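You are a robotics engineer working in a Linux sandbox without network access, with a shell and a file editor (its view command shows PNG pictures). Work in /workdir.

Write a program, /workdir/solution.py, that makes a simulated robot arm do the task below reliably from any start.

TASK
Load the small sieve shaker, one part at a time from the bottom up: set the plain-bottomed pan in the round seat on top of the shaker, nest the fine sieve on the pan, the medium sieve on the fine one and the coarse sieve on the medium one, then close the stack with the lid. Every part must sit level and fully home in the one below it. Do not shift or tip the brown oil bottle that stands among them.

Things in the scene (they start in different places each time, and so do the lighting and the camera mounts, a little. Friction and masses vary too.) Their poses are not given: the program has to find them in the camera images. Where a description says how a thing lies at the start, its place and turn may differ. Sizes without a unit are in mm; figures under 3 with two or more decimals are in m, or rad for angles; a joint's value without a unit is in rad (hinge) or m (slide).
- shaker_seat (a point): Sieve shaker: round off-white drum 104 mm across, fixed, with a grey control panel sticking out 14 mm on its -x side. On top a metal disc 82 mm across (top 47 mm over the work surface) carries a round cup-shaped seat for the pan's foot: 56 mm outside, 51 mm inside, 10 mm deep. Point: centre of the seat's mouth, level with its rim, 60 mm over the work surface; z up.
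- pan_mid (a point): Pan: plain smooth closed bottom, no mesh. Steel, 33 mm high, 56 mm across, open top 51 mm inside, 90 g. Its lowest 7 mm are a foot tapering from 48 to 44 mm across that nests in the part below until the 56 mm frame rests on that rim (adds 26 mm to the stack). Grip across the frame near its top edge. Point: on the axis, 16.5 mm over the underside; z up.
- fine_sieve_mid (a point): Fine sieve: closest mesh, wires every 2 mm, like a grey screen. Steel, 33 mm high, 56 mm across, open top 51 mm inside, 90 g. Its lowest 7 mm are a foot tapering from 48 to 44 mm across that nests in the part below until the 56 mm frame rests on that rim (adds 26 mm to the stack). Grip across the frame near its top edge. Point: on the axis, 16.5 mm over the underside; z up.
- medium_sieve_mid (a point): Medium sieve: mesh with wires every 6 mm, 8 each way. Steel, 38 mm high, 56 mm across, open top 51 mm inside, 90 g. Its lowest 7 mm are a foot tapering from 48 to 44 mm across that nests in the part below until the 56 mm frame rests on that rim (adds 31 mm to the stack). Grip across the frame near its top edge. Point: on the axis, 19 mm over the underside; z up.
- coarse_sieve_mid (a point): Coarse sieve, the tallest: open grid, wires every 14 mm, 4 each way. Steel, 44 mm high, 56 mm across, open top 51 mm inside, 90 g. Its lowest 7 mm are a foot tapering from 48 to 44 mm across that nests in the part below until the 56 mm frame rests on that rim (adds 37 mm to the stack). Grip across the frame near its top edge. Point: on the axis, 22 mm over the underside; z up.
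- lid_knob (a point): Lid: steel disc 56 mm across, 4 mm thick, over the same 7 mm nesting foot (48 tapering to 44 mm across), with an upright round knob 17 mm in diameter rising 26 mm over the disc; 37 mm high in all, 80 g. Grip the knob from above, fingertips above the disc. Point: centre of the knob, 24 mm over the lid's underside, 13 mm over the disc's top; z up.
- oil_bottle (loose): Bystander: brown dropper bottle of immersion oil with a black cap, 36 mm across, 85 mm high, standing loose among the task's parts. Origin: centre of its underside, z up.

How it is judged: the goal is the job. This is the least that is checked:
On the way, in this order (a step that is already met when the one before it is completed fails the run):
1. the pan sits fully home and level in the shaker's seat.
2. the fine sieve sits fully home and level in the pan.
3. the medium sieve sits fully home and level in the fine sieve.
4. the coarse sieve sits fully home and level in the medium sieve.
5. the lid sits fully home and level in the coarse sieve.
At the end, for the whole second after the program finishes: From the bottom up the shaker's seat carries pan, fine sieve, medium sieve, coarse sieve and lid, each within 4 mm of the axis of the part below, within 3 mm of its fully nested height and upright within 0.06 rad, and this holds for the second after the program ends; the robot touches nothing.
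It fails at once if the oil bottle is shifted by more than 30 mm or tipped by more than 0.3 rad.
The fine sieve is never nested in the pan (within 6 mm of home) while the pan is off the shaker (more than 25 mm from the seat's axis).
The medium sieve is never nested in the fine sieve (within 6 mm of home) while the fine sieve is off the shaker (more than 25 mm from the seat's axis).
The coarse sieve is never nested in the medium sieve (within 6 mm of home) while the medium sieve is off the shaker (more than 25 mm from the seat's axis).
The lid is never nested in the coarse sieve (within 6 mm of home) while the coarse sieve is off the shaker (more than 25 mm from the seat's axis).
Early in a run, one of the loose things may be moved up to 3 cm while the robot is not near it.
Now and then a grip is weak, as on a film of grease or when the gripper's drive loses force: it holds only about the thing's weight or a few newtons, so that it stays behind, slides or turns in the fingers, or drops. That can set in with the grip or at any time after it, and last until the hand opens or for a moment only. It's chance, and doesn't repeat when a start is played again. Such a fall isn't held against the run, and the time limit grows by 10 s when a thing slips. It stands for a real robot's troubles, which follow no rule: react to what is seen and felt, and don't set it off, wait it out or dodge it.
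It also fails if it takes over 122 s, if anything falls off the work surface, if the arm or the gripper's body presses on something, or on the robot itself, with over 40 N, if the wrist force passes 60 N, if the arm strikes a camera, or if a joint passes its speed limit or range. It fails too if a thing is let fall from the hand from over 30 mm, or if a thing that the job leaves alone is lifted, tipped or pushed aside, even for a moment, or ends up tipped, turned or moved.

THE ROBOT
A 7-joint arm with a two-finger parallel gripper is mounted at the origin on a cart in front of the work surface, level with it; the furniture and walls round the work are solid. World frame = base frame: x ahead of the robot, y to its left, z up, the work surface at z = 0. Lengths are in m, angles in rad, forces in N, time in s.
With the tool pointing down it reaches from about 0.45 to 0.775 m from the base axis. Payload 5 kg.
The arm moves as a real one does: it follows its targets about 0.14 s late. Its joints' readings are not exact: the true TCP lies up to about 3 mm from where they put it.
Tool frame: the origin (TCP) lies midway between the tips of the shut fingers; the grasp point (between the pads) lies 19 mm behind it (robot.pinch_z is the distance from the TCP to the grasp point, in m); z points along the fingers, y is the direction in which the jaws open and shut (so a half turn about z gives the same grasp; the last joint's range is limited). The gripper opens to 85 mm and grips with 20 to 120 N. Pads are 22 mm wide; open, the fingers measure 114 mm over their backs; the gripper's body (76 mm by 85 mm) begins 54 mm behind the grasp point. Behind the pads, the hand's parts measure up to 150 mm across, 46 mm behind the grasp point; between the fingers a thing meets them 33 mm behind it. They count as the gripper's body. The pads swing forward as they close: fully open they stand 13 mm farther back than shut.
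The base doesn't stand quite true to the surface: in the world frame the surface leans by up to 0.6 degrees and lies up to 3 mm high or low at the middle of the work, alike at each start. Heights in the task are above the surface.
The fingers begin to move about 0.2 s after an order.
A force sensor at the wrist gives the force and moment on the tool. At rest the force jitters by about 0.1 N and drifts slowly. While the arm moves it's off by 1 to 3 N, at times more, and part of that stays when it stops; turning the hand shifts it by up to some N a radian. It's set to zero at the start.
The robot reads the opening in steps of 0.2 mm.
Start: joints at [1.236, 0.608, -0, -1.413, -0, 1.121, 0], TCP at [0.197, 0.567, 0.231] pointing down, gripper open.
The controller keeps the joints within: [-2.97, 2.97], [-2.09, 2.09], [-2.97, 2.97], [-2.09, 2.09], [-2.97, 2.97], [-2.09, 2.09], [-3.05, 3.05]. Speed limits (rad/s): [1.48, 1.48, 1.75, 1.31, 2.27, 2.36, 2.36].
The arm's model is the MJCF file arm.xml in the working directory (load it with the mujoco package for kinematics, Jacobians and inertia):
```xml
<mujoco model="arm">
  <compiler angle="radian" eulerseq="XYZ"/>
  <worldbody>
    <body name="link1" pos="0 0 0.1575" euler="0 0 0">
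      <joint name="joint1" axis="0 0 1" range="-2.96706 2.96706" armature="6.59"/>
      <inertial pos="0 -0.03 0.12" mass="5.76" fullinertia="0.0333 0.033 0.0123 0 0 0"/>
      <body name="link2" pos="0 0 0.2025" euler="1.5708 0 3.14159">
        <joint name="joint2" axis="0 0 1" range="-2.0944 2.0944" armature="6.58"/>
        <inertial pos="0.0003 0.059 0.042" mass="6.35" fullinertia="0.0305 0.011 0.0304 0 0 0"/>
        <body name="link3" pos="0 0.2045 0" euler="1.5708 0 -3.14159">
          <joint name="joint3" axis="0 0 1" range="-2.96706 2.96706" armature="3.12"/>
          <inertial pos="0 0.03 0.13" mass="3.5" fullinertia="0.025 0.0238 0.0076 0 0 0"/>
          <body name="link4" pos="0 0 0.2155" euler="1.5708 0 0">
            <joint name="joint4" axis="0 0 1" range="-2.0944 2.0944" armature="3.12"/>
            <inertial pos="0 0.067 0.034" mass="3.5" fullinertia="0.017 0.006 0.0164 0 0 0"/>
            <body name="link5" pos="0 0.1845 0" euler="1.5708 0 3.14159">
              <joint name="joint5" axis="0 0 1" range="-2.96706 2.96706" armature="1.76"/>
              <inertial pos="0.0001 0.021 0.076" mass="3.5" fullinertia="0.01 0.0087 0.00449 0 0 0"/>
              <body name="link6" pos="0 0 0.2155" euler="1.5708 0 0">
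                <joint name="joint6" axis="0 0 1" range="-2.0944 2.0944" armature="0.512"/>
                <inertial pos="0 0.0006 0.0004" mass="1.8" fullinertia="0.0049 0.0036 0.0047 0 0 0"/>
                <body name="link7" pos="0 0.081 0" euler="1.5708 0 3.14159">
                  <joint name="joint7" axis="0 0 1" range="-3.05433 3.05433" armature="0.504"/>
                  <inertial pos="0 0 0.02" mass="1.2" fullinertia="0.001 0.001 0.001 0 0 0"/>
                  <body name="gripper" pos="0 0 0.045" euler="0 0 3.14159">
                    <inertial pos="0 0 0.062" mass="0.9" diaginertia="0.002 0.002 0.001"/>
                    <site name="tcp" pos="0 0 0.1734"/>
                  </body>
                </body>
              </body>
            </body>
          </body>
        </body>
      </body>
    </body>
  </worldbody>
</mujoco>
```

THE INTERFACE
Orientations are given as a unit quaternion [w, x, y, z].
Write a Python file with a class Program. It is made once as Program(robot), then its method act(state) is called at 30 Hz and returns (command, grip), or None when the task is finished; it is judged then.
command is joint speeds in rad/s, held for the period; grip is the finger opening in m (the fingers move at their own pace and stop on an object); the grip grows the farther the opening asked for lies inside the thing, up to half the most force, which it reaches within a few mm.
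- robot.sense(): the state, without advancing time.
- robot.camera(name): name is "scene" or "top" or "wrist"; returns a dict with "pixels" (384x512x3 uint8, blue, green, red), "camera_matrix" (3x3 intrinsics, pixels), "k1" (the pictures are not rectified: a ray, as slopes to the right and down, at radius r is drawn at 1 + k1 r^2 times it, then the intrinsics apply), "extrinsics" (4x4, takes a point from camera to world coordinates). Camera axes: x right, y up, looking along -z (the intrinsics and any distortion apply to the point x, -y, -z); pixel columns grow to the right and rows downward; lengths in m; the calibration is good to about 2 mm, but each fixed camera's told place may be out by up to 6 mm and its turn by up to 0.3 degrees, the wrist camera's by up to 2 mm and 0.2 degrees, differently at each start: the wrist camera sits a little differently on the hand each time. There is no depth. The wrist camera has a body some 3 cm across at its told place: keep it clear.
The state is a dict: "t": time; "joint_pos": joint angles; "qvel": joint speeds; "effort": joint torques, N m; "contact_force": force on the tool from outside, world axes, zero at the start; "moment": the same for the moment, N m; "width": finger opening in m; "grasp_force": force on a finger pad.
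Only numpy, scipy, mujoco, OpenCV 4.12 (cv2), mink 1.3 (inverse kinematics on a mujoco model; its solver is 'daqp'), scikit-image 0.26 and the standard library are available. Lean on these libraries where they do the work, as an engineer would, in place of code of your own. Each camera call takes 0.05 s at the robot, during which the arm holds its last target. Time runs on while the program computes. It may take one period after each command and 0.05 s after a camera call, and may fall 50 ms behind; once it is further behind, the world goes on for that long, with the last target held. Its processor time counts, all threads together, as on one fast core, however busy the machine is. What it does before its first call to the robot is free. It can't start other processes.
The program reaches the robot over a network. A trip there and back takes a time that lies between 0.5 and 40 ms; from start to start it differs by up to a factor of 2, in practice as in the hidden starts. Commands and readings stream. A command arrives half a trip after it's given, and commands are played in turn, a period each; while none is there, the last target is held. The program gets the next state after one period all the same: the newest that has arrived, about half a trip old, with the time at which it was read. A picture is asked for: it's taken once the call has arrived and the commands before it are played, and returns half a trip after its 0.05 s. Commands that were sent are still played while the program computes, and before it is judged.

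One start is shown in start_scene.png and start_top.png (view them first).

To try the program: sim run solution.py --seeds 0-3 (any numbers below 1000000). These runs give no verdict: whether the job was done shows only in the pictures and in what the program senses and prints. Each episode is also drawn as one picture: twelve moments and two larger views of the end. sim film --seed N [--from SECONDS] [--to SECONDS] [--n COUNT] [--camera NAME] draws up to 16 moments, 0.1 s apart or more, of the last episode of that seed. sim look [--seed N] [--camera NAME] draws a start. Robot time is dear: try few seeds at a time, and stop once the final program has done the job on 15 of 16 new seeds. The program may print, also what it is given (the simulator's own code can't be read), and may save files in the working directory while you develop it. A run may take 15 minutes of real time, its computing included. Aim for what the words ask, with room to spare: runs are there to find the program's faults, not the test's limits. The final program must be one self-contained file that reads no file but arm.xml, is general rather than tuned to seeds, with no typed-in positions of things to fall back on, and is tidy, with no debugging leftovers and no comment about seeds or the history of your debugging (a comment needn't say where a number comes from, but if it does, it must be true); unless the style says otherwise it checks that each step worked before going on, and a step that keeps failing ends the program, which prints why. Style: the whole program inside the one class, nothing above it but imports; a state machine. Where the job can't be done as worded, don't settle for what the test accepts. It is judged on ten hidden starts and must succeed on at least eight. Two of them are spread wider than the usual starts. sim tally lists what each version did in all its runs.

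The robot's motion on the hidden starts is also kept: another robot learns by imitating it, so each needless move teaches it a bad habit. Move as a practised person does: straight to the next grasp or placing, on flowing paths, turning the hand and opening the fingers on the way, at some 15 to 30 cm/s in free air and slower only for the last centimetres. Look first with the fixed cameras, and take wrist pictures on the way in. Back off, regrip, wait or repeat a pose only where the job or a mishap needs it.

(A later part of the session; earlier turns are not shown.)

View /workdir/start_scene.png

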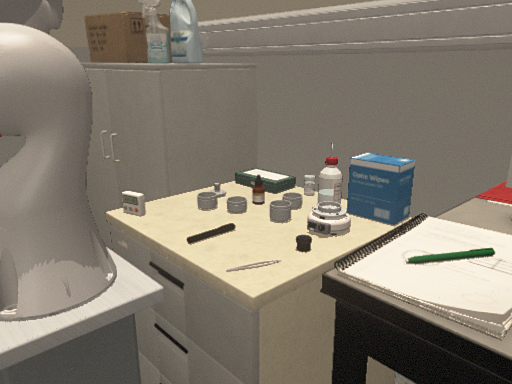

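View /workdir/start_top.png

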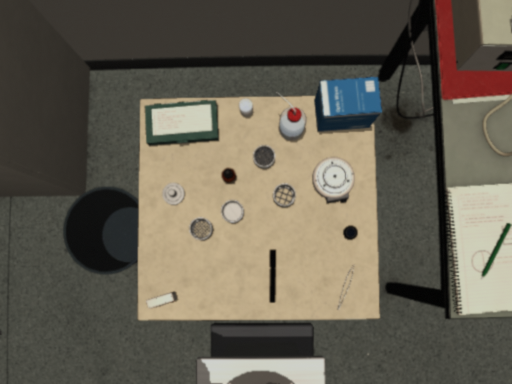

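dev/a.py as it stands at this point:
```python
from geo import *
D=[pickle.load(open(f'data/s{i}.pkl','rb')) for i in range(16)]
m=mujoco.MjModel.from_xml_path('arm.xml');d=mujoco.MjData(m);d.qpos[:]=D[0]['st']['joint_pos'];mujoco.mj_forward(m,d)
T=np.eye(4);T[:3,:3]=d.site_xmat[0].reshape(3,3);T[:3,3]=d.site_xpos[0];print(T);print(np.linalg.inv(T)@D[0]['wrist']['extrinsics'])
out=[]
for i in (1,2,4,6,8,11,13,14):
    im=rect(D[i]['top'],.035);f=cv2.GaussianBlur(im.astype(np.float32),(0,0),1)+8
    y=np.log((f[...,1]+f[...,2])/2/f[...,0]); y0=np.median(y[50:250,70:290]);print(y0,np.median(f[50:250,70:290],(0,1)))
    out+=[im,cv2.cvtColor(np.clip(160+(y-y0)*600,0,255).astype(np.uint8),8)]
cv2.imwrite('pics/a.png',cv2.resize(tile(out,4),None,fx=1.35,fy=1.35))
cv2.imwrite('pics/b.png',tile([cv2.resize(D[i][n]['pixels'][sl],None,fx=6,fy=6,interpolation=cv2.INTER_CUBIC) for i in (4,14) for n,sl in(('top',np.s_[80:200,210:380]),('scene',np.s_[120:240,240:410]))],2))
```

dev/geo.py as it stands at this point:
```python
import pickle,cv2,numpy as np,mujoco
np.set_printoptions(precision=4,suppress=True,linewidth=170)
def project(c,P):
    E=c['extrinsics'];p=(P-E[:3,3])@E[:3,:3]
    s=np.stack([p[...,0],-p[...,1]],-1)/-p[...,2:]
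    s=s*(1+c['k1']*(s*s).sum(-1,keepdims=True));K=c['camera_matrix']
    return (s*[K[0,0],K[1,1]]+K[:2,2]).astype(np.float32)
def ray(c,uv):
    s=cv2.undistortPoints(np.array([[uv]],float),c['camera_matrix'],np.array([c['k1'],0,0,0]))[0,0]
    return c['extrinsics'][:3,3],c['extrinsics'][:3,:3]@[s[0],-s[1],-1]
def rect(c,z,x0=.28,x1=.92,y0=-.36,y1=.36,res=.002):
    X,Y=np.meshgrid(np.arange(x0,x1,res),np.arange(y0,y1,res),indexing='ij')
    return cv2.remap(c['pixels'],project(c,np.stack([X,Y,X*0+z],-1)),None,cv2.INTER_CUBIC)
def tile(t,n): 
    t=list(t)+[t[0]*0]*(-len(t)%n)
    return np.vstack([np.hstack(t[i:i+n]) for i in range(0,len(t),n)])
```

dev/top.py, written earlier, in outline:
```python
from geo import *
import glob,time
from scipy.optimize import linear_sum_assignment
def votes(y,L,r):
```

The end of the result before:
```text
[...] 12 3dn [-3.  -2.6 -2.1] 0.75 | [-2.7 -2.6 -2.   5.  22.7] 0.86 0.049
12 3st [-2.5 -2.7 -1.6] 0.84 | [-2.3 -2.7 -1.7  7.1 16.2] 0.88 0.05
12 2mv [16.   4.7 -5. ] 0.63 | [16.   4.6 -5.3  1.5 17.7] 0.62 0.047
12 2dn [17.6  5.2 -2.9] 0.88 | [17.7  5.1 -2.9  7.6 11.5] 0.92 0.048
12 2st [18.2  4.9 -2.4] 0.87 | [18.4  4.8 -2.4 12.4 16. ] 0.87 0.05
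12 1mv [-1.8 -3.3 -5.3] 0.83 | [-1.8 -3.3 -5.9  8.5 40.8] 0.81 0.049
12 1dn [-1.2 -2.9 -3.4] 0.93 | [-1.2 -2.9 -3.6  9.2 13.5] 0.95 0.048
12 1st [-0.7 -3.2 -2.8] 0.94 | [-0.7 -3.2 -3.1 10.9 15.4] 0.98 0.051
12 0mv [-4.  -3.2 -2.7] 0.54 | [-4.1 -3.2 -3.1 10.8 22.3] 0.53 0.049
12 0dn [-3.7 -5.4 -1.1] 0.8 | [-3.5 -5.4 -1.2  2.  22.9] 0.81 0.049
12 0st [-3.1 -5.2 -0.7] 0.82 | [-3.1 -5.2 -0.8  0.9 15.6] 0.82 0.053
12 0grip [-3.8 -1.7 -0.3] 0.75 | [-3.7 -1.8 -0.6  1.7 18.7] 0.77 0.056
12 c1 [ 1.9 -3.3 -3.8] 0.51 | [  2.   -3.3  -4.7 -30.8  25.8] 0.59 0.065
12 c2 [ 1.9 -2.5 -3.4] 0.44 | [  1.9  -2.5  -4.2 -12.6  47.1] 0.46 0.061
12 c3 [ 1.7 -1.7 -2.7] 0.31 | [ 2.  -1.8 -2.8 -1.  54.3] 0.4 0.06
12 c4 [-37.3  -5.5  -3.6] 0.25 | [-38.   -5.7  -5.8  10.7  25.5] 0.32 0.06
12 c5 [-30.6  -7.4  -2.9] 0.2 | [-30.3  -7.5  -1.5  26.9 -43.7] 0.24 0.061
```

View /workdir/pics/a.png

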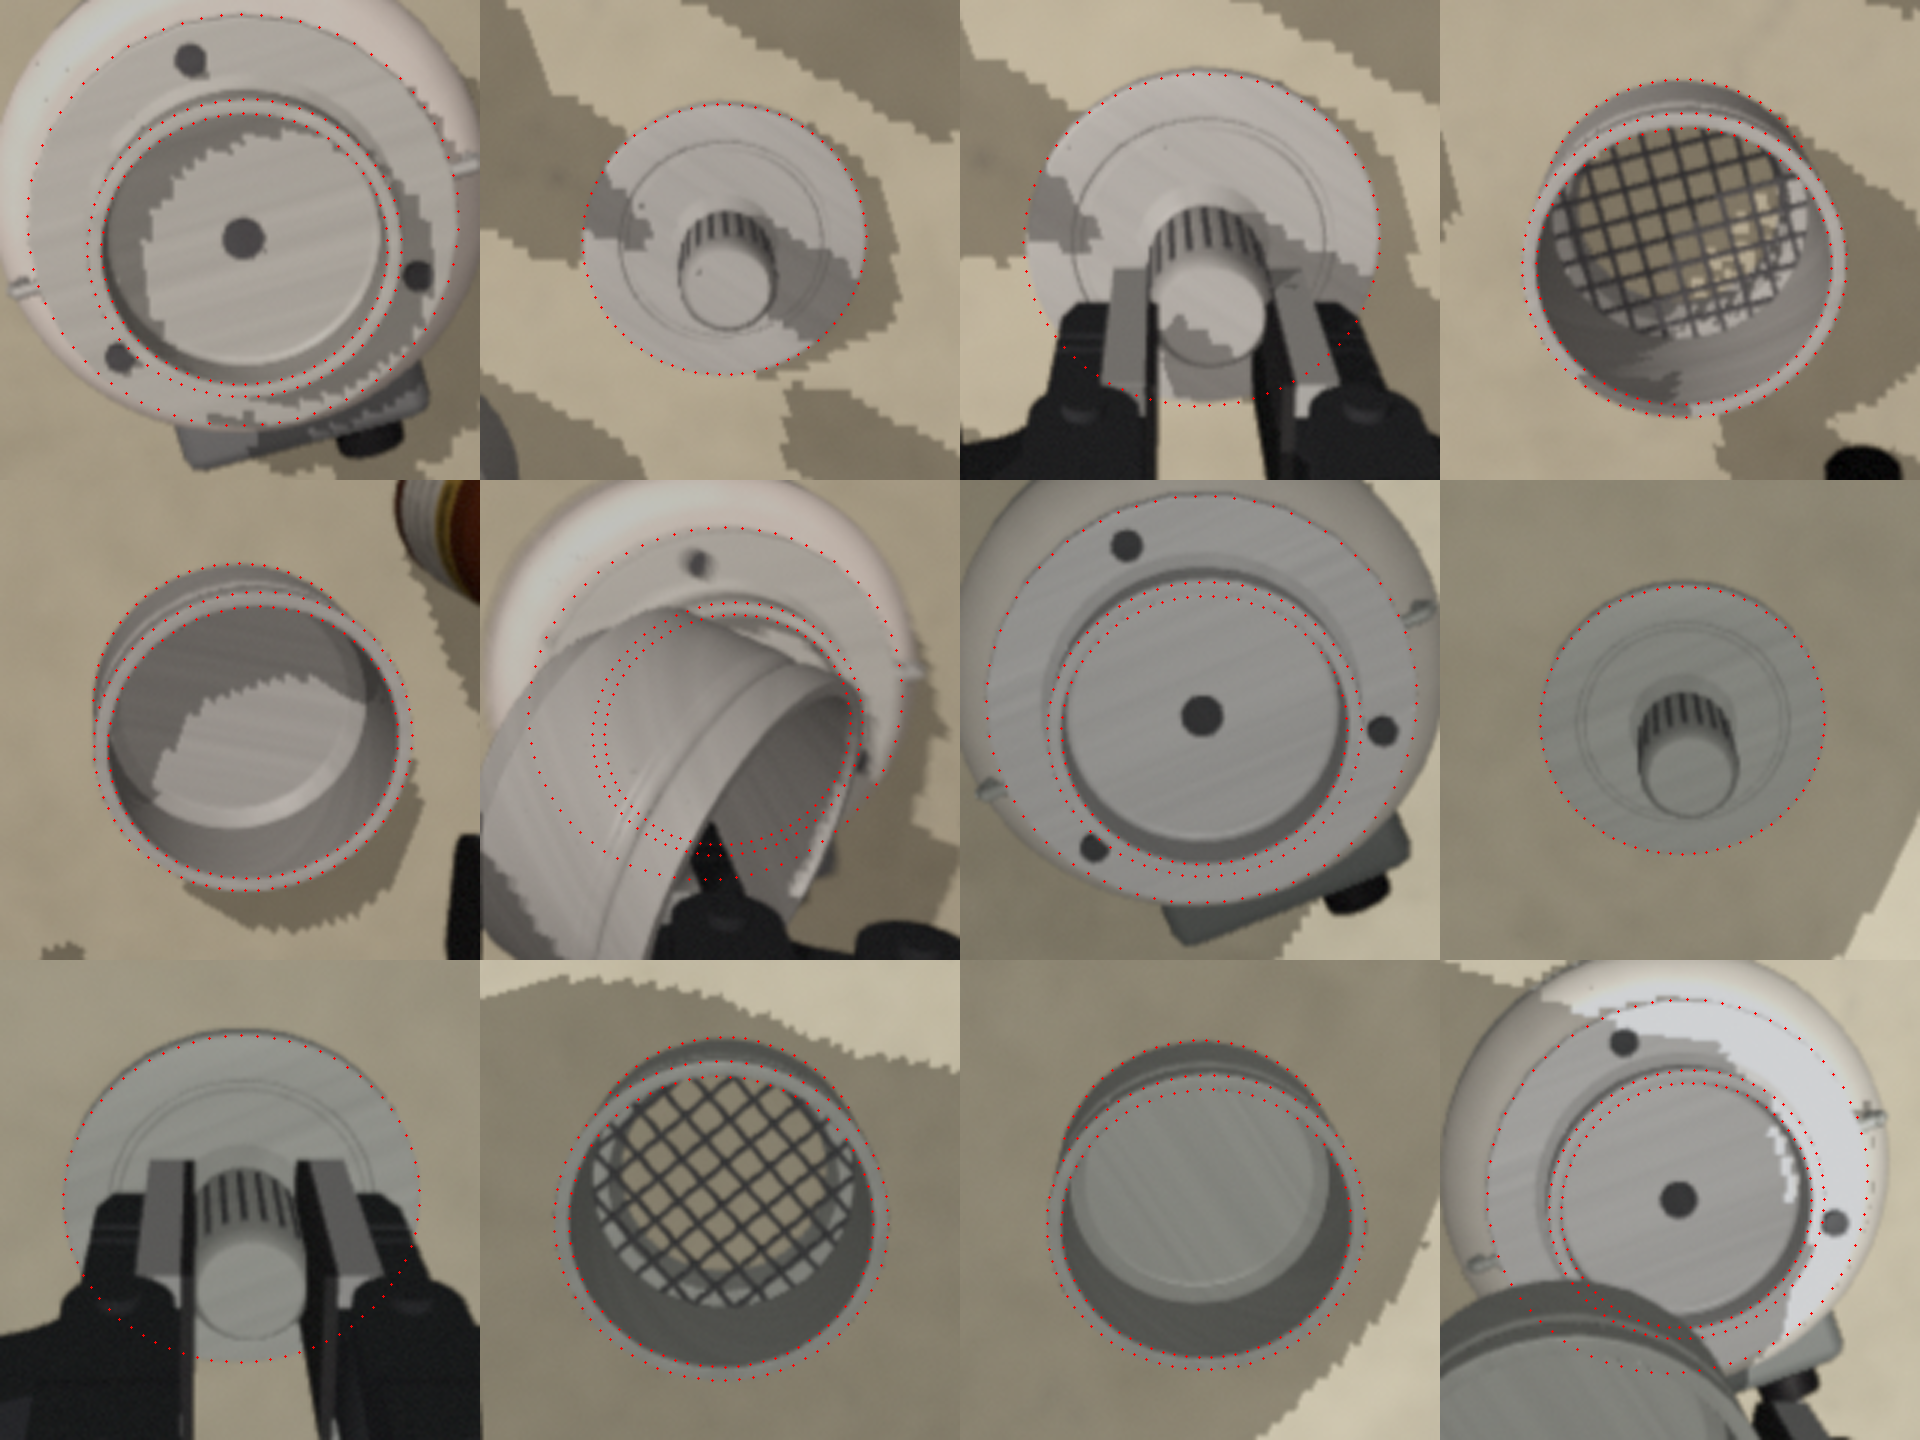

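```bash
cd /workdir; cat > solution.py <<'E'
import cv2
import mink
import mujoco
import numpy as np
from scipy.ndimage import gaussian_filter1d
from scipy.optimize import least_squares
from scipy.spatial import ConvexHull
from scipy.spatial.transform import Rotation


class Program:
    """Loads the sieve shaker: pan, fine, medium and coarse sieve, then the lid.

    A state machine. Each part passes through
        reach -> grasp -> carry -> lower -> release -> check.

    A hand pose is (x, y, z, yaw, pitch) of the TCP; pitch turns about the jaws' axis.
    A part's pose is the centre of its rim (the lid's: of its disc's top) followed by
    the x and y of the rotation vector that tilts it from upright.
    """

    DT = 1 / 30
    NAMES = ("pan", "fine sieve", "medium sieve", "coarse sieve", "lid", "seat")
    PAN, LID, SEAT = 0, 4, -1           # the part below part i is always i - 1
    RIM = (0.033, 0.033, 0.038, 0.044, 0.011, 0.060)    # height over the underside
    RADIUS, MOUTH, FOOT, KNOB = 0.028, 0.0255, 0.007, 0.026
    CARTON, WASH_CAP, WASH_SPOUT, LOW_CLUTTER = 0.150, 0.141, 0.182, 0.060    # heights
    SPEED, ACCEL, LOOK_SPEED = 0.28, 0.8, 0.11
    LEVER = np.array([1, 1, 1, 0.16, 0.40])     # path length per unit of hand pose
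    CELL = 0.002                                # grid of the overhead map
    PICTURE_LAG = 0.01
    TRIES = 5

    def __init__(self, robot):
        cv2.setNumThreads(1)
        self.robot = robot
        model = mujoco.MjModel.from_xml_path("arm.xml")
        self.ordered = mink.Configuration(model)
        self.measured = mink.Configuration(model)
        self.tcp_task = mink.FrameTask("tcp", "site", 1.0, 0.3)
        self.elbow_task = mink.PostureTask(model, cost=np.array([0, 0, 0.03, 0, 0, 0, 0]))
        self.elbow_task.set_target(np.zeros(7))
        self.joint_limits = [mink.ConfigurationLimit(model, 0.5, 0.02)]
        self.joint_speeds = 0.85 * np.array([1.48, 1.48, 1.75, 1.31, 2.27, 2.36, 2.36])
        self.grid = np.stack(np.meshgrid(np.arange(0.22, 0.90, self.CELL),
                                         np.arange(-0.38, 0.38, self.CELL), indexing="ij"), -1)
        self.pose = None
        self.velocity = np.zeros(5)
        self.grip = 0.085
        self.part = self.PAN
        self.tries = 0
        self.enter(self.survey)

    def act(self, state):
        self.sensed = state
        self.measured.update(np.asarray(state["joint_pos"]))
        self.tool = self.measured.get_transform_frame_to_world("tcp", "site").as_matrix()
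        if self.pose is None:
            self.ordered.update(self.measured.q)
            self.pose = np.r_[self.tool[:3, 3], np.arctan2(self.tool[1, 0], self.tool[0, 0]), 0]
        before = self.pose.copy()
        self.ticks += 1
        self.state()
        if self.state is None:
            return None
        self.velocity = (self.pose - before) / self.DT
        return self.joint_command(), self.grip

    def enter(self, state):
        self.state, self.ticks = state, 0

    def stop(self, why):
        print("Stopped:", why)
        self.enter(None)

    def retry(self, why, again):
        """Counts a mishap with the present part and goes on with `again`, or gives up."""
        self.tries += 1
        message = f"the {self.NAMES[self.part]} {why}"
        if self.tries > self.TRIES:
            return self.stop(f"{message}, after {self.TRIES} earlier mishaps with it")
        print(f"{self.sensed['t']:.1f} s: {message}")
        again()

    # ------------------------------------------------------------------ states

    def survey(self):
        """Finds the shaker, the parts and the bystanders from overhead."""
        self.mount = np.linalg.inv(self.tool) @ self.robot.camera("wrist")["extrinsics"]
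        if self.map_scene(self.robot.camera("top")):
            self.start_reach()
        elif self.ticks >= self.TRIES:
            self.stop("the top camera does not show the shaker and five parts")

    def start_reach(self):
        self.grip = self.open_width()
        self.plan(self.grasp_pose(self.choose_yaws()[0]), rise=0.03, descent=0.055, look=0.055)
        self.enter(self.reach)

    def reach(self):
        """Swings to the part, corrects the aim from a wrist picture and goes down round it."""
        if self.bumped():
            return self.retry("could not be reached: the hand touched something", self.start_search)
        if self.look_due():
            seen, score = self.locate(self.wrist_view(), self.part, self.parts[self.part], 0.042)
            if score < 0.5:
                return self.retry("is not where it was", self.start_search)
            self.parts[self.part] = seen
            goal = self.grasp_pose(self.goal[3])
            if np.linalg.norm(goal[:2] - self.goal[:2]) > 0.014:
                if self.clearance(goal[None], self.grip, self.obstacles(self.part))[0] < 0.008:
                    return self.start_reach()
                self.look = 0.8 * self.left
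            self.aim(goal)
        self.follow()
        if self.left < 0.005:
            self.grip = self.part_width() - 0.002
            self.enter(self.grasp)

    def grasp(self):
        """Closes the fingers, yielding upward as their pads swing forward."""
        self.follow()
        if self.ticks == 5:
            self.update_map(self.robot.camera("top"))
        if self.sensed["grasp_force"] > 12 and abs(self.sensed["width"] - self.part_width()) < 0.004:
            self.hold(self.parts[self.part], self.frame(self.pose))
            self.start_carry()
        elif self.ticks > 30:
            self.retry("was not gripped firmly", self.start_search)

    def start_carry(self):
        self.plan(self.place_pose(self.choose_yaws(self.pose[3])[1]), rise=0.03, descent=0.032,
                  look=0.028, loaded=True, end_speed=0.03)
        self.slack = 0
        self.enter(self.carry)

    def carry(self):
        """Brings the part over the stack, then measures both in one wrist picture."""
        if self.dropped():
            return self.retry("slipped out of the fingers", self.start_search)
        if self.ticks > 12 and self.bumped():
            return self.retry("touched something on the way", self.start_carry)
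        if self.look_due():
            view = self.wrist_view()
            tool = view["extrinsics"] @ np.linalg.inv(self.mount)
            seen, score = self.locate_held(view, tool)
            if score > 0.4:
                self.hold(seen, tool)
            self.hide(view, self.part, self.held_pose(tool))
            first = self.part == self.PAN
            below, score = self.locate(view, self.part - 1, self.stack, 0.018 if first else 0.005,
                                       height_error=0.003 if first else 0.0002)
            if score > 0.35:
                self.stack = np.r_[below[:3], 0, 0]
            elif first:
                return self.retry("could not be lined up with the seat", self.start_carry)
            self.aim(self.place_pose(self.goal[3]))
        self.follow()
        if self.arrived():
            self.rest_force = np.array(self.sensed["contact_force"])
            self.enter(self.lower)

    def lower(self):
        """Feels the last centimetre into the mouth, giving way sideways to the taper."""
        if self.dropped():
            return self.start_release()
        force = self.sensed["contact_force"] - self.rest_force
        if np.linalg.norm(force) < 2:
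            self.rest_force += 0.2 * force
        proud = self.held_pose(self.tool)[2] - self.stack[2]
        to_go = self.held_pose(self.frame(self.pose))[2] - self.stack[2]
        sideways = np.linalg.norm(force[:2])
        if sideways > max(2.5, force[2]) and self.ticks < 90:
            self.pose[:2] += force[:2] / sideways * min(0.0008 * sideways, 0.008) * self.DT
        elif force[2] > 2.5 or proud < -0.005 or self.ticks >= 90:
            self.pose[2] = self.tool[2, 3] + 0.0002
            if proud > 0.0055:
                return self.retry("caught on the rim below", self.start_carry)
            self.start_release()
        else:
            self.pose[2] -= np.clip(3.5 * to_go, 0.008, 0.03) * self.DT

    def start_release(self):
        self.grip = self.open_width()
        self.enter(self.release)

    def release(self):
        if self.ticks == 1 and self.part != self.LID:
            self.update_map(self.robot.camera("top"))
        if self.sensed["width"] > self.part_width() + 0.003:
            if self.part == self.LID:
                self.plan_line(self.pose + [0, 0, 0.06, 0, 0])
                self.enter(self.withdraw)
            else:
                self.enter(self.check)
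        elif self.ticks > 45:
            self.stop("the fingers do not open")

    def withdraw(self):
        self.follow()
        if self.arrived():
            self.enter(self.check)

    def check(self):
        """Confirms that the part left on the stack is centred, level and fully home."""
        home = self.stack + [0, 0, self.RIM[self.part] - self.FOOT, 0, 0]
        seen, score = self.locate(self.wrist_view(), self.part, home, 0.008, tilt_error=0.1)
        self.parts[self.part] = seen
        if score < 0.4 or not self.is_home(seen):
            return self.retry("does not sit home", self.start_search)
        self.next_part()

    def next_part(self):
        if self.part == self.LID:
            print("The shaker is loaded.")
            return self.enter(None)
        self.stack = np.r_[self.parts[self.part][:3], 0, 0]
        self.part += 1
        self.tries = 0
        self.start_reach()

    def start_search(self):
        self.stop("search")

    # ------------------------------------------------------- parts and the hand

    def part_width(self):
        return 0.017 if self.part == self.LID else 2 * self.RADIUS

    def open_width(self):
        return 0.045 if self.part == self.LID else 0.080

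    def bumped(self):
        return np.linalg.norm(self.sensed["contact_force"]) > 18

    def dropped(self):
        empty = self.sensed["grasp_force"] < 0.2 and self.sensed["width"] < self.grip + 0.001
        self.slack = self.slack + 1 if empty else 0
        return self.slack >= 3

    def is_home(self, pose):
        proud = pose[2] - self.stack[2] - self.RIM[self.part] + self.FOOT
        return (np.linalg.norm(pose[:2] - self.stack[:2]) < 0.004 and abs(proud) < 0.004
                and np.linalg.norm(pose[3:]) < 0.06)

    @staticmethod
    def frame(pose):
        """The 4x4 tool frame of a hand pose."""
        frame = np.eye(4)
        frame[:3, :3] = Rotation.from_euler("ZYX", [pose[3], pose[4], np.pi]).as_matrix()
        frame[:3, 3] = pose[:3]
        return frame

    @staticmethod
    def axis(pose):
        return Rotation.from_rotvec([pose[3], pose[4], 0]).apply([0, 0, 1])

    @staticmethod
    def part_pose(centre, axis):
        turn = np.array([-axis[1], axis[0]])
        lean = np.linalg.norm(turn)
        return np.r_[centre, turn * np.arctan2(lean, axis[2]) / max(lean, 1e-12)]

    def hold(self, pose, tool):
        """Notes where in the tool frame the part sits."""
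        self.held = np.array([pose[:3] - tool[:3, 3], self.axis(pose)]) @ tool[:3, :3]

    def held_pose(self, tool):
        centre, axis = self.held @ tool[:3, :3].T
        return self.part_pose(centre + tool[:3, 3], axis)

    def grasp_pose(self, yaw):
        pose = self.parts[self.part]
        depth = -0.005 if self.part == self.LID else 0.022
        return np.r_[pose[:3] - [0, 0, depth], yaw, 0]

    def place_pose(self, yaw):
        """The hand pose that has the held part level, with its foot just over the mouth."""
        centre, axis = self.held
        lean = np.arctan2(axis[0], -axis[2])
        pose = np.r_[self.stack[:3], yaw, -lean if abs(lean) > 0.06 else 0]
        pose[2] += self.RIM[self.part] + 0.003
        pose[:3] -= self.frame(pose)[:3, :3] @ centre
        return pose

    # -------------------------------------------------------------- clearance

    def obstacles(self, without=None):
        """Everything on the table as upright cylinders: rows of x, y, radius, height."""
        x, y, top = self.stack[:3]
        rows = [[x, y, self.RADIUS, top], [x, y, 0.052, 0.047], [x - 0.045, y, 0.025, 0.035]]
        rows += [[*place, 0.020, 0.085] for place in self.oil]
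        for part in range(self.part, self.LID + 1):
            if part != without:
                x, y, top = self.parts[part][:3]
                rows.append([x, y, self.RADIUS, top + self.KNOB * (part == self.LID)])
        return np.vstack([rows, self.clutter])

    def gaps(self, poses, width, obstacles, loaded=False):
        """Sideways and vertical gaps, indexed by pose, box of the hand and obstacle."""
        boxes = [[0, 0.012, width / 2 + 0.015, 0.0],        # centre x, half x, half y, underside
                 [0, 0.020, width / 2 + 0.024, 0.040],
                 [0, 0.020, 0.075, 0.055],
                 [0, 0.038, 0.043, 0.073],
                 [0.060, 0.028, 0.025, 0.122],              # wrist camera
                 [0, 0.050, 0.050, 0.170]]
        if loaded:
            boxes.append([0, self.RADIUS, self.RADIUS, -self.held[0, 2] - self.RIM[self.part]])
        centre, half_x, half_y, underside = np.array(boxes).T[:, None, :, None]
        x, y, z, yaw, pitch = poses.T[:, :, None, None]
        centre, underside = (centre * np.cos(pitch) + underside * np.sin(pitch),
                             underside * np.cos(pitch) - centre * np.sin(pitch)
                             - half_x * abs(np.sin(pitch)))
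        dx, dy = obstacles[:, 0] - x, obstacles[:, 1] - y
        out_x = abs(dx * np.cos(yaw) + dy * np.sin(yaw) - centre) - half_x
        out_y = abs(dy * np.cos(yaw) - dx * np.sin(yaw)) - half_y
        side = np.hypot(out_x.clip(0), out_y.clip(0)) + np.maximum(out_x, out_y).clip(None, 0)
        return side - obstacles[:, 2], z + underside - obstacles[:, 3]

    def clearance(self, poses, width, obstacles):
        return np.maximum(*self.gaps(poses, width, obstacles)).min((1, 2))

    def choose_yaws(self, pick=None):
        """The yaws for grasp and placing that keep clear of things with the least turning."""
        turns = np.radians(np.arange(-160, 161, 8))

        def options(pose):
            poses = np.tile(pose, (len(turns), 1))
            poses[:, 3] = np.arctan2(pose[1], pose[0]) + turns
            room = self.clearance(poses, self.open_width(), others)
            return poses[:, 3], 0.25 * abs(turns) + ((0.035 - room).clip(0) / 0.012) ** 2

        others = self.obstacles(self.part)
        picks, pick_cost = options(self.grasp_pose(0)) if pick is None else (np.array([pick]), 0)
        others = others[1:]
        depth = self.parts[self.part][2] - self.grasp_pose(0)[2]
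        places, place_cost = options(self.stack + [0, 0, self.RIM[self.part] - self.FOOT - depth, 0, 0])
        cost = (pick_cost + abs(picks - self.pose[3]))[:, None] + place_cost + abs(places - picks[:, None])
        i, j = np.unravel_index(cost.argmin(), cost.shape)
        return picks[i], places[j]

    # ----------------------------------------------------------------- motion

    def plan(self, goal, rise, descent, look=None, loaded=False, end_speed=0.0):
        """Lays an arch over whatever stands between here and the goal."""
        along = np.linspace(0, 1, 41)
        arch = self.pose + along[:, None] * (goal - self.pose)
        bow = np.sin(np.pi * along)
        radii = np.linalg.norm(arch[:, :2], axis=1)
        too_near = max(min(0.44, radii[0], radii[-1]) - radii.min(), 0)
        arch[:, :2] *= (1 + too_near * bow / radii)[:, None]
        side, above = self.gaps(arch, max(self.grip, self.sensed["width"]),
                                self.obstacles(self.part if loaded else None), loaded)
        floor = (arch[:, 2] + 0.015 - np.where(side < 0.025, above, 1).min((1, 2))).clip(0)
        floor[0] = max(floor[0], self.pose[2] + (rise if self.pose[2] < 0.2 else -0.015))
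        floor[-1] = max(floor[-1], goal[2] + descent)
        hull = np.sort(ConvexHull(np.c_[np.r_[along, 0, 1], np.r_[floor, -1, -1]]).vertices)[:-2]
        swell = min(0.08 * np.linalg.norm(goal[:2] - self.pose[:2]), 0.02)
        arch[:, 2] = np.interp(along, along[hull], floor[hull]) + 0.015 + swell * np.sqrt(bow.clip(0))
        self.set_path(np.vstack([self.pose, arch, goal]), look, end_speed)

    def plan_line(self, goal):
        self.set_path(np.array([self.pose, goal]), None, 0.0)

    def lengths(self, poses):
        return np.r_[0, np.cumsum(np.linalg.norm(np.diff(poses, axis=0) * self.LEVER, axis=1) + 1e-9)]

    def set_path(self, corners, look, end_speed):
        """Rounds the corners and sets the speed along the path, slow where the picture is due."""
        run = self.lengths(corners)
        even = np.linspace(0, run[-1], int(run[-1] / 0.002) + 3)
        path = np.column_stack([np.interp(even, run, column) for column in corners.T])
        path = np.pad(path, ((30, 30), (0, 0)), "reflect", reflect_type="odd")
        self.path = gaussian_filter1d(path, 10, axis=0, truncate=2.2)[30:-30]
        self.run = run = self.lengths(self.path)
        bend = np.gradient(np.gradient(self.path * self.LEVER, run, axis=0), run, axis=0)
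        cap = np.sqrt(self.ACCEL / (np.linalg.norm(bend, axis=1) + 1e-6)).clip(0.04, self.SPEED)
        if look:
            cap = np.where(run > run[-1] - look, np.minimum(cap, self.LOOK_SPEED), cap)
        cap[-1] = end_speed
        braking = 1.2 * self.ACCEL * run
        self.cap = np.sqrt((np.minimum.accumulate((cap ** 2 + braking)[::-1])[::-1] - braking).clip(0))
        self.goal, self.look, self.left, self.speed = corners[-1], look, run[-1], 0.0
        self.shift, self.shift_speed = np.zeros(5), np.zeros(5)

    def aim(self, goal):
        """Moves the end of the present path; `follow` blends the change in."""
        self.goal = goal

    def off_aim(self):
        return self.goal - self.path[-1] - self.shift

    def follow(self):
        """One step along the path, holding back while a large correction is blended in."""
        self.shift_speed += (100 * self.off_aim() - 17 * self.shift_speed) * self.DT
        self.shift_speed /= max(np.linalg.norm(self.shift_speed * self.LEVER) / 0.15, 1)
        self.shift += self.shift_speed * self.DT
        cap = max(np.interp(self.run[-1] - self.left + self.speed * self.DT, self.run, self.cap), 0.015)
        error = np.linalg.norm(self.off_aim() * self.LEVER)
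        if error > 0.0005:
            cap *= np.clip(1.3 - 4 * error / (self.left + 1e-6), 0, 1)
        self.speed = min(self.speed + self.ACCEL * self.DT, cap)
        self.left = max(self.left - self.speed * self.DT, 0)
        at = self.run[-1] - self.left
        self.pose = np.array([np.interp(at, self.run, column) for column in self.path.T]) + self.shift

    def look_due(self):
        due = self.look is not None and self.left <= self.look
        if due:
            self.look = None
        return due

    def arrived(self):
        return self.left == 0 and np.linalg.norm(self.off_aim() * self.LEVER) < 0.0003

    def joint_command(self):
        before = self.ordered.q
        self.tcp_task.set_target(mink.SE3.from_matrix(self.frame(self.pose)))
        for _ in range(2):
            step = mink.solve_ik(self.ordered, [self.tcp_task, self.elbow_task], 1.0, "daqp", 1e-5,
                                 limits=self.joint_limits)
            self.ordered.integrate_inplace(step, 1.0)
        speeds = (self.ordered.q - before) / self.DT
        speeds /= max((abs(speeds) / self.joint_speeds).max(), 1)
        self.ordered.update(before + speeds * self.DT)
        return speeds

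    # -------------------------------------------------------- overhead vision

    @staticmethod
    def project(view, points):
        camera, matrix = view["extrinsics"], view["camera_matrix"]
        local = (points - camera[:3, 3]) @ camera[:3, :3]
        right, down = -local[..., 0] / local[..., 2], local[..., 1] / local[..., 2]
        stretch = 1 + view["k1"] * (right ** 2 + down ** 2)
        return np.stack([matrix[0, 0] * stretch * right + matrix[0, 2],
                         matrix[1, 1] * stretch * down + matrix[1, 2]], -1)

    @staticmethod
    def yellowness(image):
        """High on the table, lit or shaded, and low on steel."""
        return np.log((image[..., 1] + image[..., 2] + 16) / (2 * image[..., 0] + 16))

    def overhead(self, view):
        """The picture laid on the map grid: colours, and lightness and tint against the table's."""
        points = np.dstack([self.grid, np.full(self.grid.shape[:2], 0.025)])
        image = cv2.remap(view["pixels"], self.project(view, points).astype(np.float32), None,
                          cv2.INTER_CUBIC).astype(np.float32)
        light = image.mean(2)
        image = cv2.GaussianBlur(image, (0, 0), 1)
        tint = self.yellowness(image)
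        middle = np.s_[70:-70:3, 70:-70:3]
        return image, light / np.median(light[middle]), tint - np.median(tint[middle])

    @staticmethod
    def at_height(view, places, height):
        """Where things of the given height stand that show at these places on the map."""
        eye = view["extrinsics"][:3, 3]
        return eye[:2] + (places - eye[:2]) * (eye[2] - height) / (eye[2] - 0.025)

    def distance(self, place):
        return np.hypot(self.grid[:, :1, 0] - place[0], self.grid[:1, :, 1] - place[1], dtype=np.float32)

    def roundness(self, tint, radius):
        """For each cell, the share of a circle round it along which steel borders on table."""
        rows, columns = tint.shape
        radius /= self.CELL
        pad = int(radius) + 2
        down, across = (np.pad(cv2.Sobel(tint, -1, *order, scale=10), pad) for order in ((0, 1), (1, 0)))
        votes = np.zeros_like(tint)
        for x, y, _ in self.circle(32).tolist():
            i, j = pad + round(radius * x), pad + round(radius * y)
            window = np.s_[i:i + rows, j:j + columns]
            votes += np.clip(down[window] * x + across[window] * y, -1, 1)
        return cv2.GaussianBlur(votes / 32, (0, 0), 0.8)

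    @staticmethod
    def circle(count):
        angles = np.arange(count) * 2 * np.pi / count
        return np.c_[np.cos(angles), np.sin(angles), np.zeros(count)]

    def peak(self, votes):
        return self.grid.reshape(-1, 2)[votes.argmax()], votes.max()

    def largest_blob(self, mask, least):
        """The places of the mask's largest patch; none if it has fewer than `least` cells."""
        count, labels, stats, _ = cv2.connectedComponentsWithStats(mask.astype(np.uint8))
        areas = stats[1:, cv2.CC_STAT_AREA]
        if count < 2 or areas.max() < least:
            return np.empty((0, 2))
        return self.grid[labels == 1 + areas.argmax()]

    def map_scene(self, view):
        image, light, tint = self.overhead(view)
        shaker, shaker_score = self.peak(self.roundness(tint, 0.052))
        self.clutter, self.taken = self.map_tall_clutter(view, image, tint)
        self.taken |= self.distance(shaker) < 0.066
        self.stack = np.r_[shaker, self.RIM[self.SEAT], 0, 0]
        votes = self.roundness(tint, 0.0286) * ~self.taken
        known, places = self.taken.copy(), []
        for _ in range(5):
            place, score = self.peak(votes)
            if score < 0.6 or shaker_score < 0.45:
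                return False
            votes[self.distance(place) < 0.045] = 0
            known |= self.distance(place) < 0.038
            places.append(place)
        self.parts = [np.r_[place, rim, 0, 0] for place, rim in zip(self.sort(places, light, tint), self.RIM)]
        self.oil = self.find_oil(view, image, ~known)
        for place in self.oil:
            known |= self.distance(place) < 0.030
        self.clutter = np.vstack([self.clutter, self.map_low_clutter(light, tint, known)])
        return True

    def sort(self, places, light, tint):
        """Puts the five parts' places in the order of stacking."""
        detail = np.log(cv2.GaussianBlur(light + 0.01, (0, 0), 1) / cv2.GaussianBlur(light + 0.01, (0, 0), 2.5))
        features = []
        for place in places:
            distance = self.distance(place)
            inside, edge = distance < 0.016, (distance > 0.022) & (distance < 0.028)
            features.append([light[inside].mean(), tint[inside].mean(), detail[inside].std(),
                             np.percentile(light[edge], 25) / np.percentile(light[distance < 0.022], 75)])
        bright, see_through, texture, bright_edge = np.array(features).T
        by_solidity = np.argsort(bright - 3 * see_through)
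        pan, lid = sorted(by_solidity[3:], key=lambda i: bright_edge[i] + 3 * texture[i])
        fine, *wider = sorted(by_solidity[:3], key=lambda i: bright[i] + 3 * see_through[i])
        medium, coarse = sorted(wider, key=lambda i: texture[i])
        return [places[i] for i in (pan, fine, medium, coarse, lid)]

    def find_oil(self, view, image, region):
        brown = self.largest_blob(region & (image[..., 2] > 1.22 * image[..., 1] + 3) & (image[..., 1] < 110), 12)
        return [self.at_height(view, (brown.min(0) + brown.max(0)) / 2, 0.04)] if len(brown) else []

    def map_tall_clutter(self, view, image, tint):
        """Cylinders for the blue carton and the red-capped wash bottle, and the cells they cover."""
        blue, green, red = cv2.split(image)
        rows, covered = [], np.zeros(tint.shape, np.uint8)
        carton = self.largest_blob((blue > 1.5 * red + 8) & (blue > 1.05 * green), 300)
        if len(carton):
            outline = cv2.convexHull(carton.astype(np.float32))
            cv2.fillConvexPoly(covered, ((outline - self.grid[0, 0]) / self.CELL)[..., ::-1].astype(np.int32), 1)
            _, base = cv2.intersectConvexConvex(*(self.at_height(view, outline, z).astype(np.float32) * 1000
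                                                  for z in (0, self.CARTON)))
            corners = cv2.boxPoints(cv2.minAreaRect(base)) / 1000
            for start, end in zip(corners, np.roll(corners, 1, 0)):
                rows += [[*place, 0.002, self.CARTON] for place in np.linspace(start, end, 12)]
        covered = cv2.dilate(covered, np.ones((9, 9), np.uint8)) > 0
        cap = self.largest_blob((red > 1.6 * green + 20) & (blue > 0.75 * green), 60)
        if len(cap):
            centre = self.at_height(view, cap.mean(0), self.WASH_CAP - 0.008)
            rows += [[*centre, 0.032, self.WASH_CAP - 0.025], [*centre, 0.016, self.WASH_SPOUT]]
            for z in (0, 0.05, 0.1):
                covered |= np.linalg.norm(self.at_height(view, self.grid, z) - centre, axis=2) < 0.036
            # The spout is a thin pale line that leaves the cap in some direction.
            spokes = self.circle(72)[:, None] * np.linspace(0.025, 0.055, 12)[:, None] + [*centre, 0.172]
            along = cv2.remap(view["pixels"], self.project(view, spokes).astype(np.float32), None, cv2.INTER_LINEAR)
            along = self.yellowness(along.astype(float))
            ridge = np.minimum(np.roll(along, 2, 0), np.roll(along, -2, 0)) - along
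            rows += [[x, y, 0.012, self.WASH_SPOUT] for x, y, _ in spokes[ridge.mean(1).argmax(), 2::3]]
        return np.reshape(rows, (-1, 4)), covered

    def map_low_clutter(self, light, tint, known):
        """Cylinders for whatever else is not bare table."""
        bare = (tint > -0.06) & (light > 0.36)
        table = np.zeros(tint.shape, np.uint8)
        cells = (self.largest_blob(bare & (light > 0.7), 1) - self.grid[0, 0]) / self.CELL
        cv2.fillConvexPoly(table, cv2.convexHull(cells[:, ::-1].astype(np.int32)), 1)
        self.table = cv2.erode(table, np.ones((5, 5), np.uint8)) > 0
        things = cv2.morphologyEx((self.table & ~bare & ~known).astype(np.uint8), cv2.MORPH_OPEN, np.ones((3, 3)))
        edges = things > cv2.erode(things, np.ones((3, 3), np.uint8))
        places = np.unique((self.grid[edges] / 0.008).round(), axis=0) * 0.008
        return np.c_[places, np.tile([0.002, self.LOW_CLUTTER], (len(places), 1))]

    def update_map(self, view):
        """Follows up the waiting parts and the oil bottle, as far as the arm does not hide them."""
        image, _, tint = self.overhead(view)
        votes = self.roundness(tint, 0.0286) * ~self.taken
        for pose in self.parts[self.part + 1:]:
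            place, score = self.peak(votes * (self.distance(pose) < 0.036))
            if score > 0.8:
                pose[:2] = place
        for place in self.oil:
            self.oil = self.find_oil(view, image, ~self.taken & (self.distance(place) < 0.06)) or self.oil

    # ----------------------------------------------------------- wrist vision

    def wrist_view(self):
        """A wrist picture with its lightness and tint gradients and the mask of the fingers."""
        view = dict(self.robot.camera("wrist"))
        twist = self.measured.get_frame_jacobian("tcp", "site") @ self.robot.sense()["qvel"]
        view["extrinsics"] = np.array(view["extrinsics"])
        view["extrinsics"][:3, 3] -= self.tool[:3, :3] @ twist[:3] * self.PICTURE_LAG
        return self.with_edges(view)

    def with_edges(self, view):
        image = cv2.GaussianBlur(view["pixels"].astype(np.float32), (0, 0), 0.8)
        light = cv2.cvtColor(image, cv2.COLOR_BGR2GRAY)
        channels = np.log(light + 8), 2 * cv2.GaussianBlur(self.yellowness(image), (0, 0), 0.8)
        view["edges"] = cv2.merge([cv2.Sobel(channel, -1, *order, scale=1 / 8)
                                   for channel in channels for order in ((1, 0), (0, 1))])
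        black = (light < np.median(light[-8:]) + 10).astype(np.uint8)
        view["hidden"] = cv2.dilate(cv2.erode(black, np.ones((7, 7))), np.ones((11, 11)))
        view["edges"][view["hidden"] > 0] = 0
        return view

    def hide(self, view, part, pose):
        """Masks the part in the picture, so that its edges are not taken for another's."""
        ring = self.circle(24) * (self.RADIUS + 0.0015)
        points = np.vstack([ring, ring + [0, 0, self.FOOT - self.RIM[part]]])
        outline = cv2.convexHull(self.project(view, self.put(pose, points)[0]).astype(np.int32))
        cv2.fillConvexPoly(view["hidden"], outline, 1)
        view["edges"][view["hidden"] > 0] = 0

    @staticmethod
    def put(poses, points):
        """Points of a part, in the world, for each of its poses."""
        poses = np.atleast_2d(poses)
        turns = Rotation.from_rotvec(np.c_[poses[:, 3:], np.zeros(len(poses))]).as_matrix()
        return points @ turns.transpose(0, 2, 1) + poses[:, None, :3]

    def outline(self, view, part, pose, count):
        """The part's visible edges: points, outward normals in the picture, and the sign of
        the lightness step across them (0 where it depends on the background)."""
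        eye = Rotation.from_rotvec([*pose[3:], 0]).inv().apply(view["extrinsics"][:3, 3] - pose[:3])
        ring = self.circle(count)
        near, all_round = ring @ eye > self.RADIUS, np.ones(count, bool)
        edges = [(self.RADIUS, 0, all_round, -1.0 * near)]
        if part != self.LID:
            edges.append((self.MOUTH, 0, ~near if part == self.SEAT else all_round, np.ones(count)))
        if part == self.SEAT:
            edges.append((0.041, -0.013, all_round, -1.0 * near))
        elif part != self.LID:
            edges.append((self.RADIUS, self.FOOT - self.RIM[part], near, np.zeros(count)))
        points = np.vstack([ring[shown] * radius + [0, 0, z] for radius, z, shown, _ in edges])
        signs = np.concatenate([sign[shown] for _, _, shown, sign in edges])
        outward = points * [0.01, 0.01, 0]
        at, ahead, out = (self.project(view, self.put(pose, points + step)[0])
                          for step in (0, np.cross([0, 0, 1], outward), outward))
        normals = (ahead - at)[:, ::-1] * [1, -1]
        normals /= np.linalg.norm(normals, axis=1, keepdims=True)
        return points, normals * np.sign((normals * (out - at)).sum(1, keepdims=True)), signs

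    @staticmethod
    def edge_strength(view, pixels, normals, signs):
        found = cv2.remap(view["edges"], pixels.astype(np.float32), None, cv2.INTER_LINEAR)
        x, y = normals.T.astype(np.float32)
        step = found[..., 0] * x + found[..., 1] * y
        askew = abs(found[..., 1] * x - found[..., 0] * y)
        tint = (found[..., 2] * x + found[..., 3] * y).clip(0)
        return (np.where(signs == 0, np.hypot(step, tint), signs.astype(np.float32) * step) - askew).clip(0)

    def refine(self, view, part, pose, expected, errors):
        """Fits the outline to the nearest edges; returns the pose and the share of it that matches."""
        points, normals, signs = self.outline(view, part, pose, 64)
        for reach in (3, 2, 1.5):
            pixels = self.project(view, self.put(pose, points)[0])
            offsets = np.arange(-reach, reach + 0.01, 0.25)
            strength = self.edge_strength(view, pixels + offsets[:, None, None] * normals, normals, signs)
            strength = cv2.GaussianBlur(strength, (1, 7), 1.5)
            best = offsets[strength.argmax(0)]
            found = (strength.max(0) > 0.01) & (abs(best) < reach)
            nudged = self.project(view, self.put(pose + 1e-5 * np.eye(5), points))
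            slopes = ((nudged - pixels) * normals).sum(2).T / 1e-5
            matrix = np.vstack([slopes[found], np.diag(0.5 / errors)])
            wanted = np.r_[best[found], 0.5 * (expected - pose) / errors]
            fit = least_squares(lambda step: matrix @ step - wanted, np.zeros(5), lambda _: matrix,
                                loss="soft_l1", f_scale=0.4, x_scale=[0.003] * 3 + [0.1] * 2, max_nfev=6)
            pose = pose + fit.x
        hidden = cv2.remap(view["hidden"], pixels[None].astype(np.float32), None, cv2.INTER_NEAREST, borderValue=1)
        return pose, (abs(fit.fun[:-5]) < 0.7).sum() / max((hidden == 0).sum(), 0.3 * len(points))

    def best_fit(self, view, part, expected, candidates, errors):
        points, normals, signs = self.outline(view, part, expected, 28)
        strength = self.edge_strength(view, self.project(view, self.put(candidates, points)), normals, signs)
        votes, fits = strength.clip(0, 0.03).sum(1), []
        for _ in range(3):
            start = candidates[votes.argmax()]
            votes[np.linalg.norm(candidates - start, axis=1) < 0.002] = 0
            fits.append(self.refine(view, part, start, expected, np.array(errors)))
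        return max(fits, key=lambda fit: fit[1])

    def locate(self, view, part, expected, span, height_error=0.005, tilt_error=0.002):
        """The part's pose within `span` sideways of the expected one, and how well it matches."""
        steps = np.arange(-span, span + 1e-6, 0.0015 if span > 0.01 else 0.001)
        offsets = np.stack(np.meshgrid(steps, steps, 0, 0, 0), -1).reshape(-1, 5)
        return self.best_fit(view, part, expected, expected + offsets,
                             [span, span, height_error, tilt_error, tilt_error])

    def locate_held(self, view, tool):
        """The pose of the part between the pads, where it may have slid or turned."""
        expected = self.held_pose(tool)
        slides = np.stack(np.meshgrid(np.arange(-0.006, 0.0061, 0.001), np.arange(-0.003, 0.0031, 0.001),
                                      np.arange(-0.004, 0.0181, 0.002)), -1).reshape(-1, 3)
        offsets = np.c_[slides @ tool[:3, :3].T, np.zeros((len(slides), 2))]
        tilt_error = 0.02 if self.part == self.LID else 0.1
        return self.best_fit(view, self.part, expected, expected + offsets, [0.005] * 3 + [tilt_error] * 2)
E
python - <<'E'
s=open('/workdir/solution.py').read()
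s=s.replace('''        proud = self.held_pose(self.tool)[2] - self.stack[2]
        to_go = self.held_pose(self.frame(self.pose))[2] - self.stack[2]
''','''        proud = self.held_pose(self.tool)[2] - self.home()[2]
        to_go = self.held_pose(self.frame(self.pose))[2] - self.home()[2]
''').replace('''        home = self.stack + [0, 0, self.RIM[self.part] - self.FOOT, 0, 0]
''','').replace("self.part, home, 0.008","self.part, self.home(), 0.008").replace('''    def is_home(self, pose):
        proud = pose[2] - self.stack[2] - self.RIM[self.part] + self.FOOT
''','''    def home(self):
        """The pose of the present part once it is nested."""
        return self.stack + [0, 0, self.RIM[self.part] - self.FOOT, 0, 0]

    def is_home(self, pose):
        proud = pose[2] - self.home()[2]
''').replace("options(self.stack + [0, 0, self.RIM[self.part] - self.FOOT - depth, 0, 0])","options(self.home() - [0, 0, depth, 0, 0])")
open('/workdir/solution.py','w').write(s)
E
cat > dev/wrap.py <<'E'

import pickle, time
_P=Program
class Program(_P):
    def __init__(s,robot):
        super().__init__(robot);s.L=[];s.V=[];s.T=[];s.N=[];s.ev=[];s.last=None
    def say(s,*a): s.ev.append(f"{s.sensed['t']:.2f} "+' '.join(map(str,a)))
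    def overhead(s,v):
        s.T.append(dict(v,t=s.sensed['t']));return super().overhead(v)
    def best_fit(s,view,part,expected,*a,**k):
        r=super().best_fit(view,part,expected,*a,**k)
        s.V.append(dict({k:view[k] for k in('pixels','extrinsics','k1','camera_matrix')},part=part,exp=expected.copy(),fit=(r[0].copy(),r[1]),state=s.state.__name__,t=s.sensed['t'],cur=s.part))
        s.say(s.state.__name__,'fit',part,((r[0]-expected)*1e3).round(1).tolist(),round(r[1],2));return r
    def start_release(s):
        s.say('release',((s.held_pose(s.tool)-s.home())*1e3).round(1).tolist());super().start_release()
    def inject(s,r): return r
    def act(s,st):
        n=s.state.__name__;t=time.process_time()
        try: r=super().act(st)
        except Exception:
            import traceback;print(traceback.format_exc());r=None
        if r is not None: r=s.inject(r)
        s.N.append(n);s.L.append(np.r_[st['t'],s.part,s.pose,s.tool[:3,3],st['contact_force'],st['width'],st['grasp_force'],s.grip,time.process_time()-t,st['joint_pos']])
        if r is None or st['t']>118:
            pickle.dump(dict(L=np.array(s.L),N=s.N,V=s.V,T=s.T,ev=s.ev),open('/workdir/data/run_SEED.pkl','wb'));return None
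        return r
E
cat > dev/run.sh <<'E'
#!/bin/bash
# usage: [INJ=file] run.sh seeds...
cd /workdir
one(){ cat solution.py dev/wrap.py $INJ | sed "s/SEED/$1/g" > dev/w_$1.py; sim run dev/w_$1.py --seeds $1 > data/out_$1.txt 2>&1; rm dev/w_$1.py; }
export -f one; printf '%s\n' "$@" | xargs -P3 -I{} bash -c 'one {}'
for s in "$@"; do grep -v '^1 run' data/out_$s.txt | sed 's/(forces.*limit)//'; done
E
chmod +x dev/run.sh
cat > dev/show.py <<'E'
import sys;sys.path.insert(0,'.')
from geo import *
from solution import Program
import itertools
p=Program(None)
for s in sys.argv[1:]:
    d=pickle.load(open(f'data/run_{s}.pkl','rb'));L=d['L'];ev=list(d['ev']);i=0
    for n,g in itertools.groupby(d['N']):
        k=len(list(g));l=L[i:i+k];i+=k
        ev.append(f"{l[0,0]:.2f} == {n} {int(l[0,1])} F{np.linalg.norm(l[:,10:13],axis=1).max():.1f} Fxy{np.linalg.norm(l[:,10:12],axis=1).max():.1f} grasp {l[:,14].min():.1f}-{l[:,14].max():.1f} w{l[-1,13]*1e3:.1f} yaw{l[-1,5]:.2f} cpu{l[:,16].max():.2f}")
    print('SEED',s);print('\n'.join(sorted(ev,key=lambda e:float(e.split()[0]))))
    T={}
    for v in d['V']:
        im=T.setdefault(v['t'],v['pixels'].copy());pts=p.outline(v,v['part'],v['fit'][0],32)[0]
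        for q in p.project(v,p.put(v['fit'][0],pts)[0]): cv2.circle(im,tuple(q.round().astype(int)),1,(0,0,255),-1)
        cv2.putText(im,f"{v['t']:.1f} {v['state']}",(100,75),0,.6,(255,0,0),2)
    cv2.imwrite(f'pics/v{s}.png',tile([t[50:360,95:435] for t in T.values()],6))
E
cat > dev/maptest.py <<'E'
import sys;sys.path.insert(0,'.')
from top import *
from solution import Program
p=Program(None);T=[];rows=[]
for k,c in enumerate(D):
    t=time.time();ok=p.map_scene(c);t=time.time()-t
    if not ok or not p.oil or not (p.clutter[:,3]==p.CARTON).any() or not (p.clutter[:,3]==p.WASH_SPOUT).any(): print(k,ok,p.oil,set(p.clutter[:,3]))
    im=c['pixels'].copy()
    for x,y,r,h in p.obstacles():
        cv2.circle(im,tuple(p.project(c,np.array([x,y,h if h!=.06 else .025])).round().astype(int)),int(r*420),(0,0,255) if h>.08 else (255,0,255),1)
    for i,q in enumerate(p.parts): cv2.putText(im,'PFMCL'[i],tuple(p.project(c,q[:3]).astype(int)+[12,0]),0,.45,(255,0,0),1)
    T.append(im[50:330,120:400])
print(t,len(p.clutter))
for j in range(0,len(T),49): cv2.imwrite(f'pics/map{j//49}.png',tile(T[j:j+49],7))
E
python dev/maptest.py; time dev/run.sh 0; python dev/show.py 0
```

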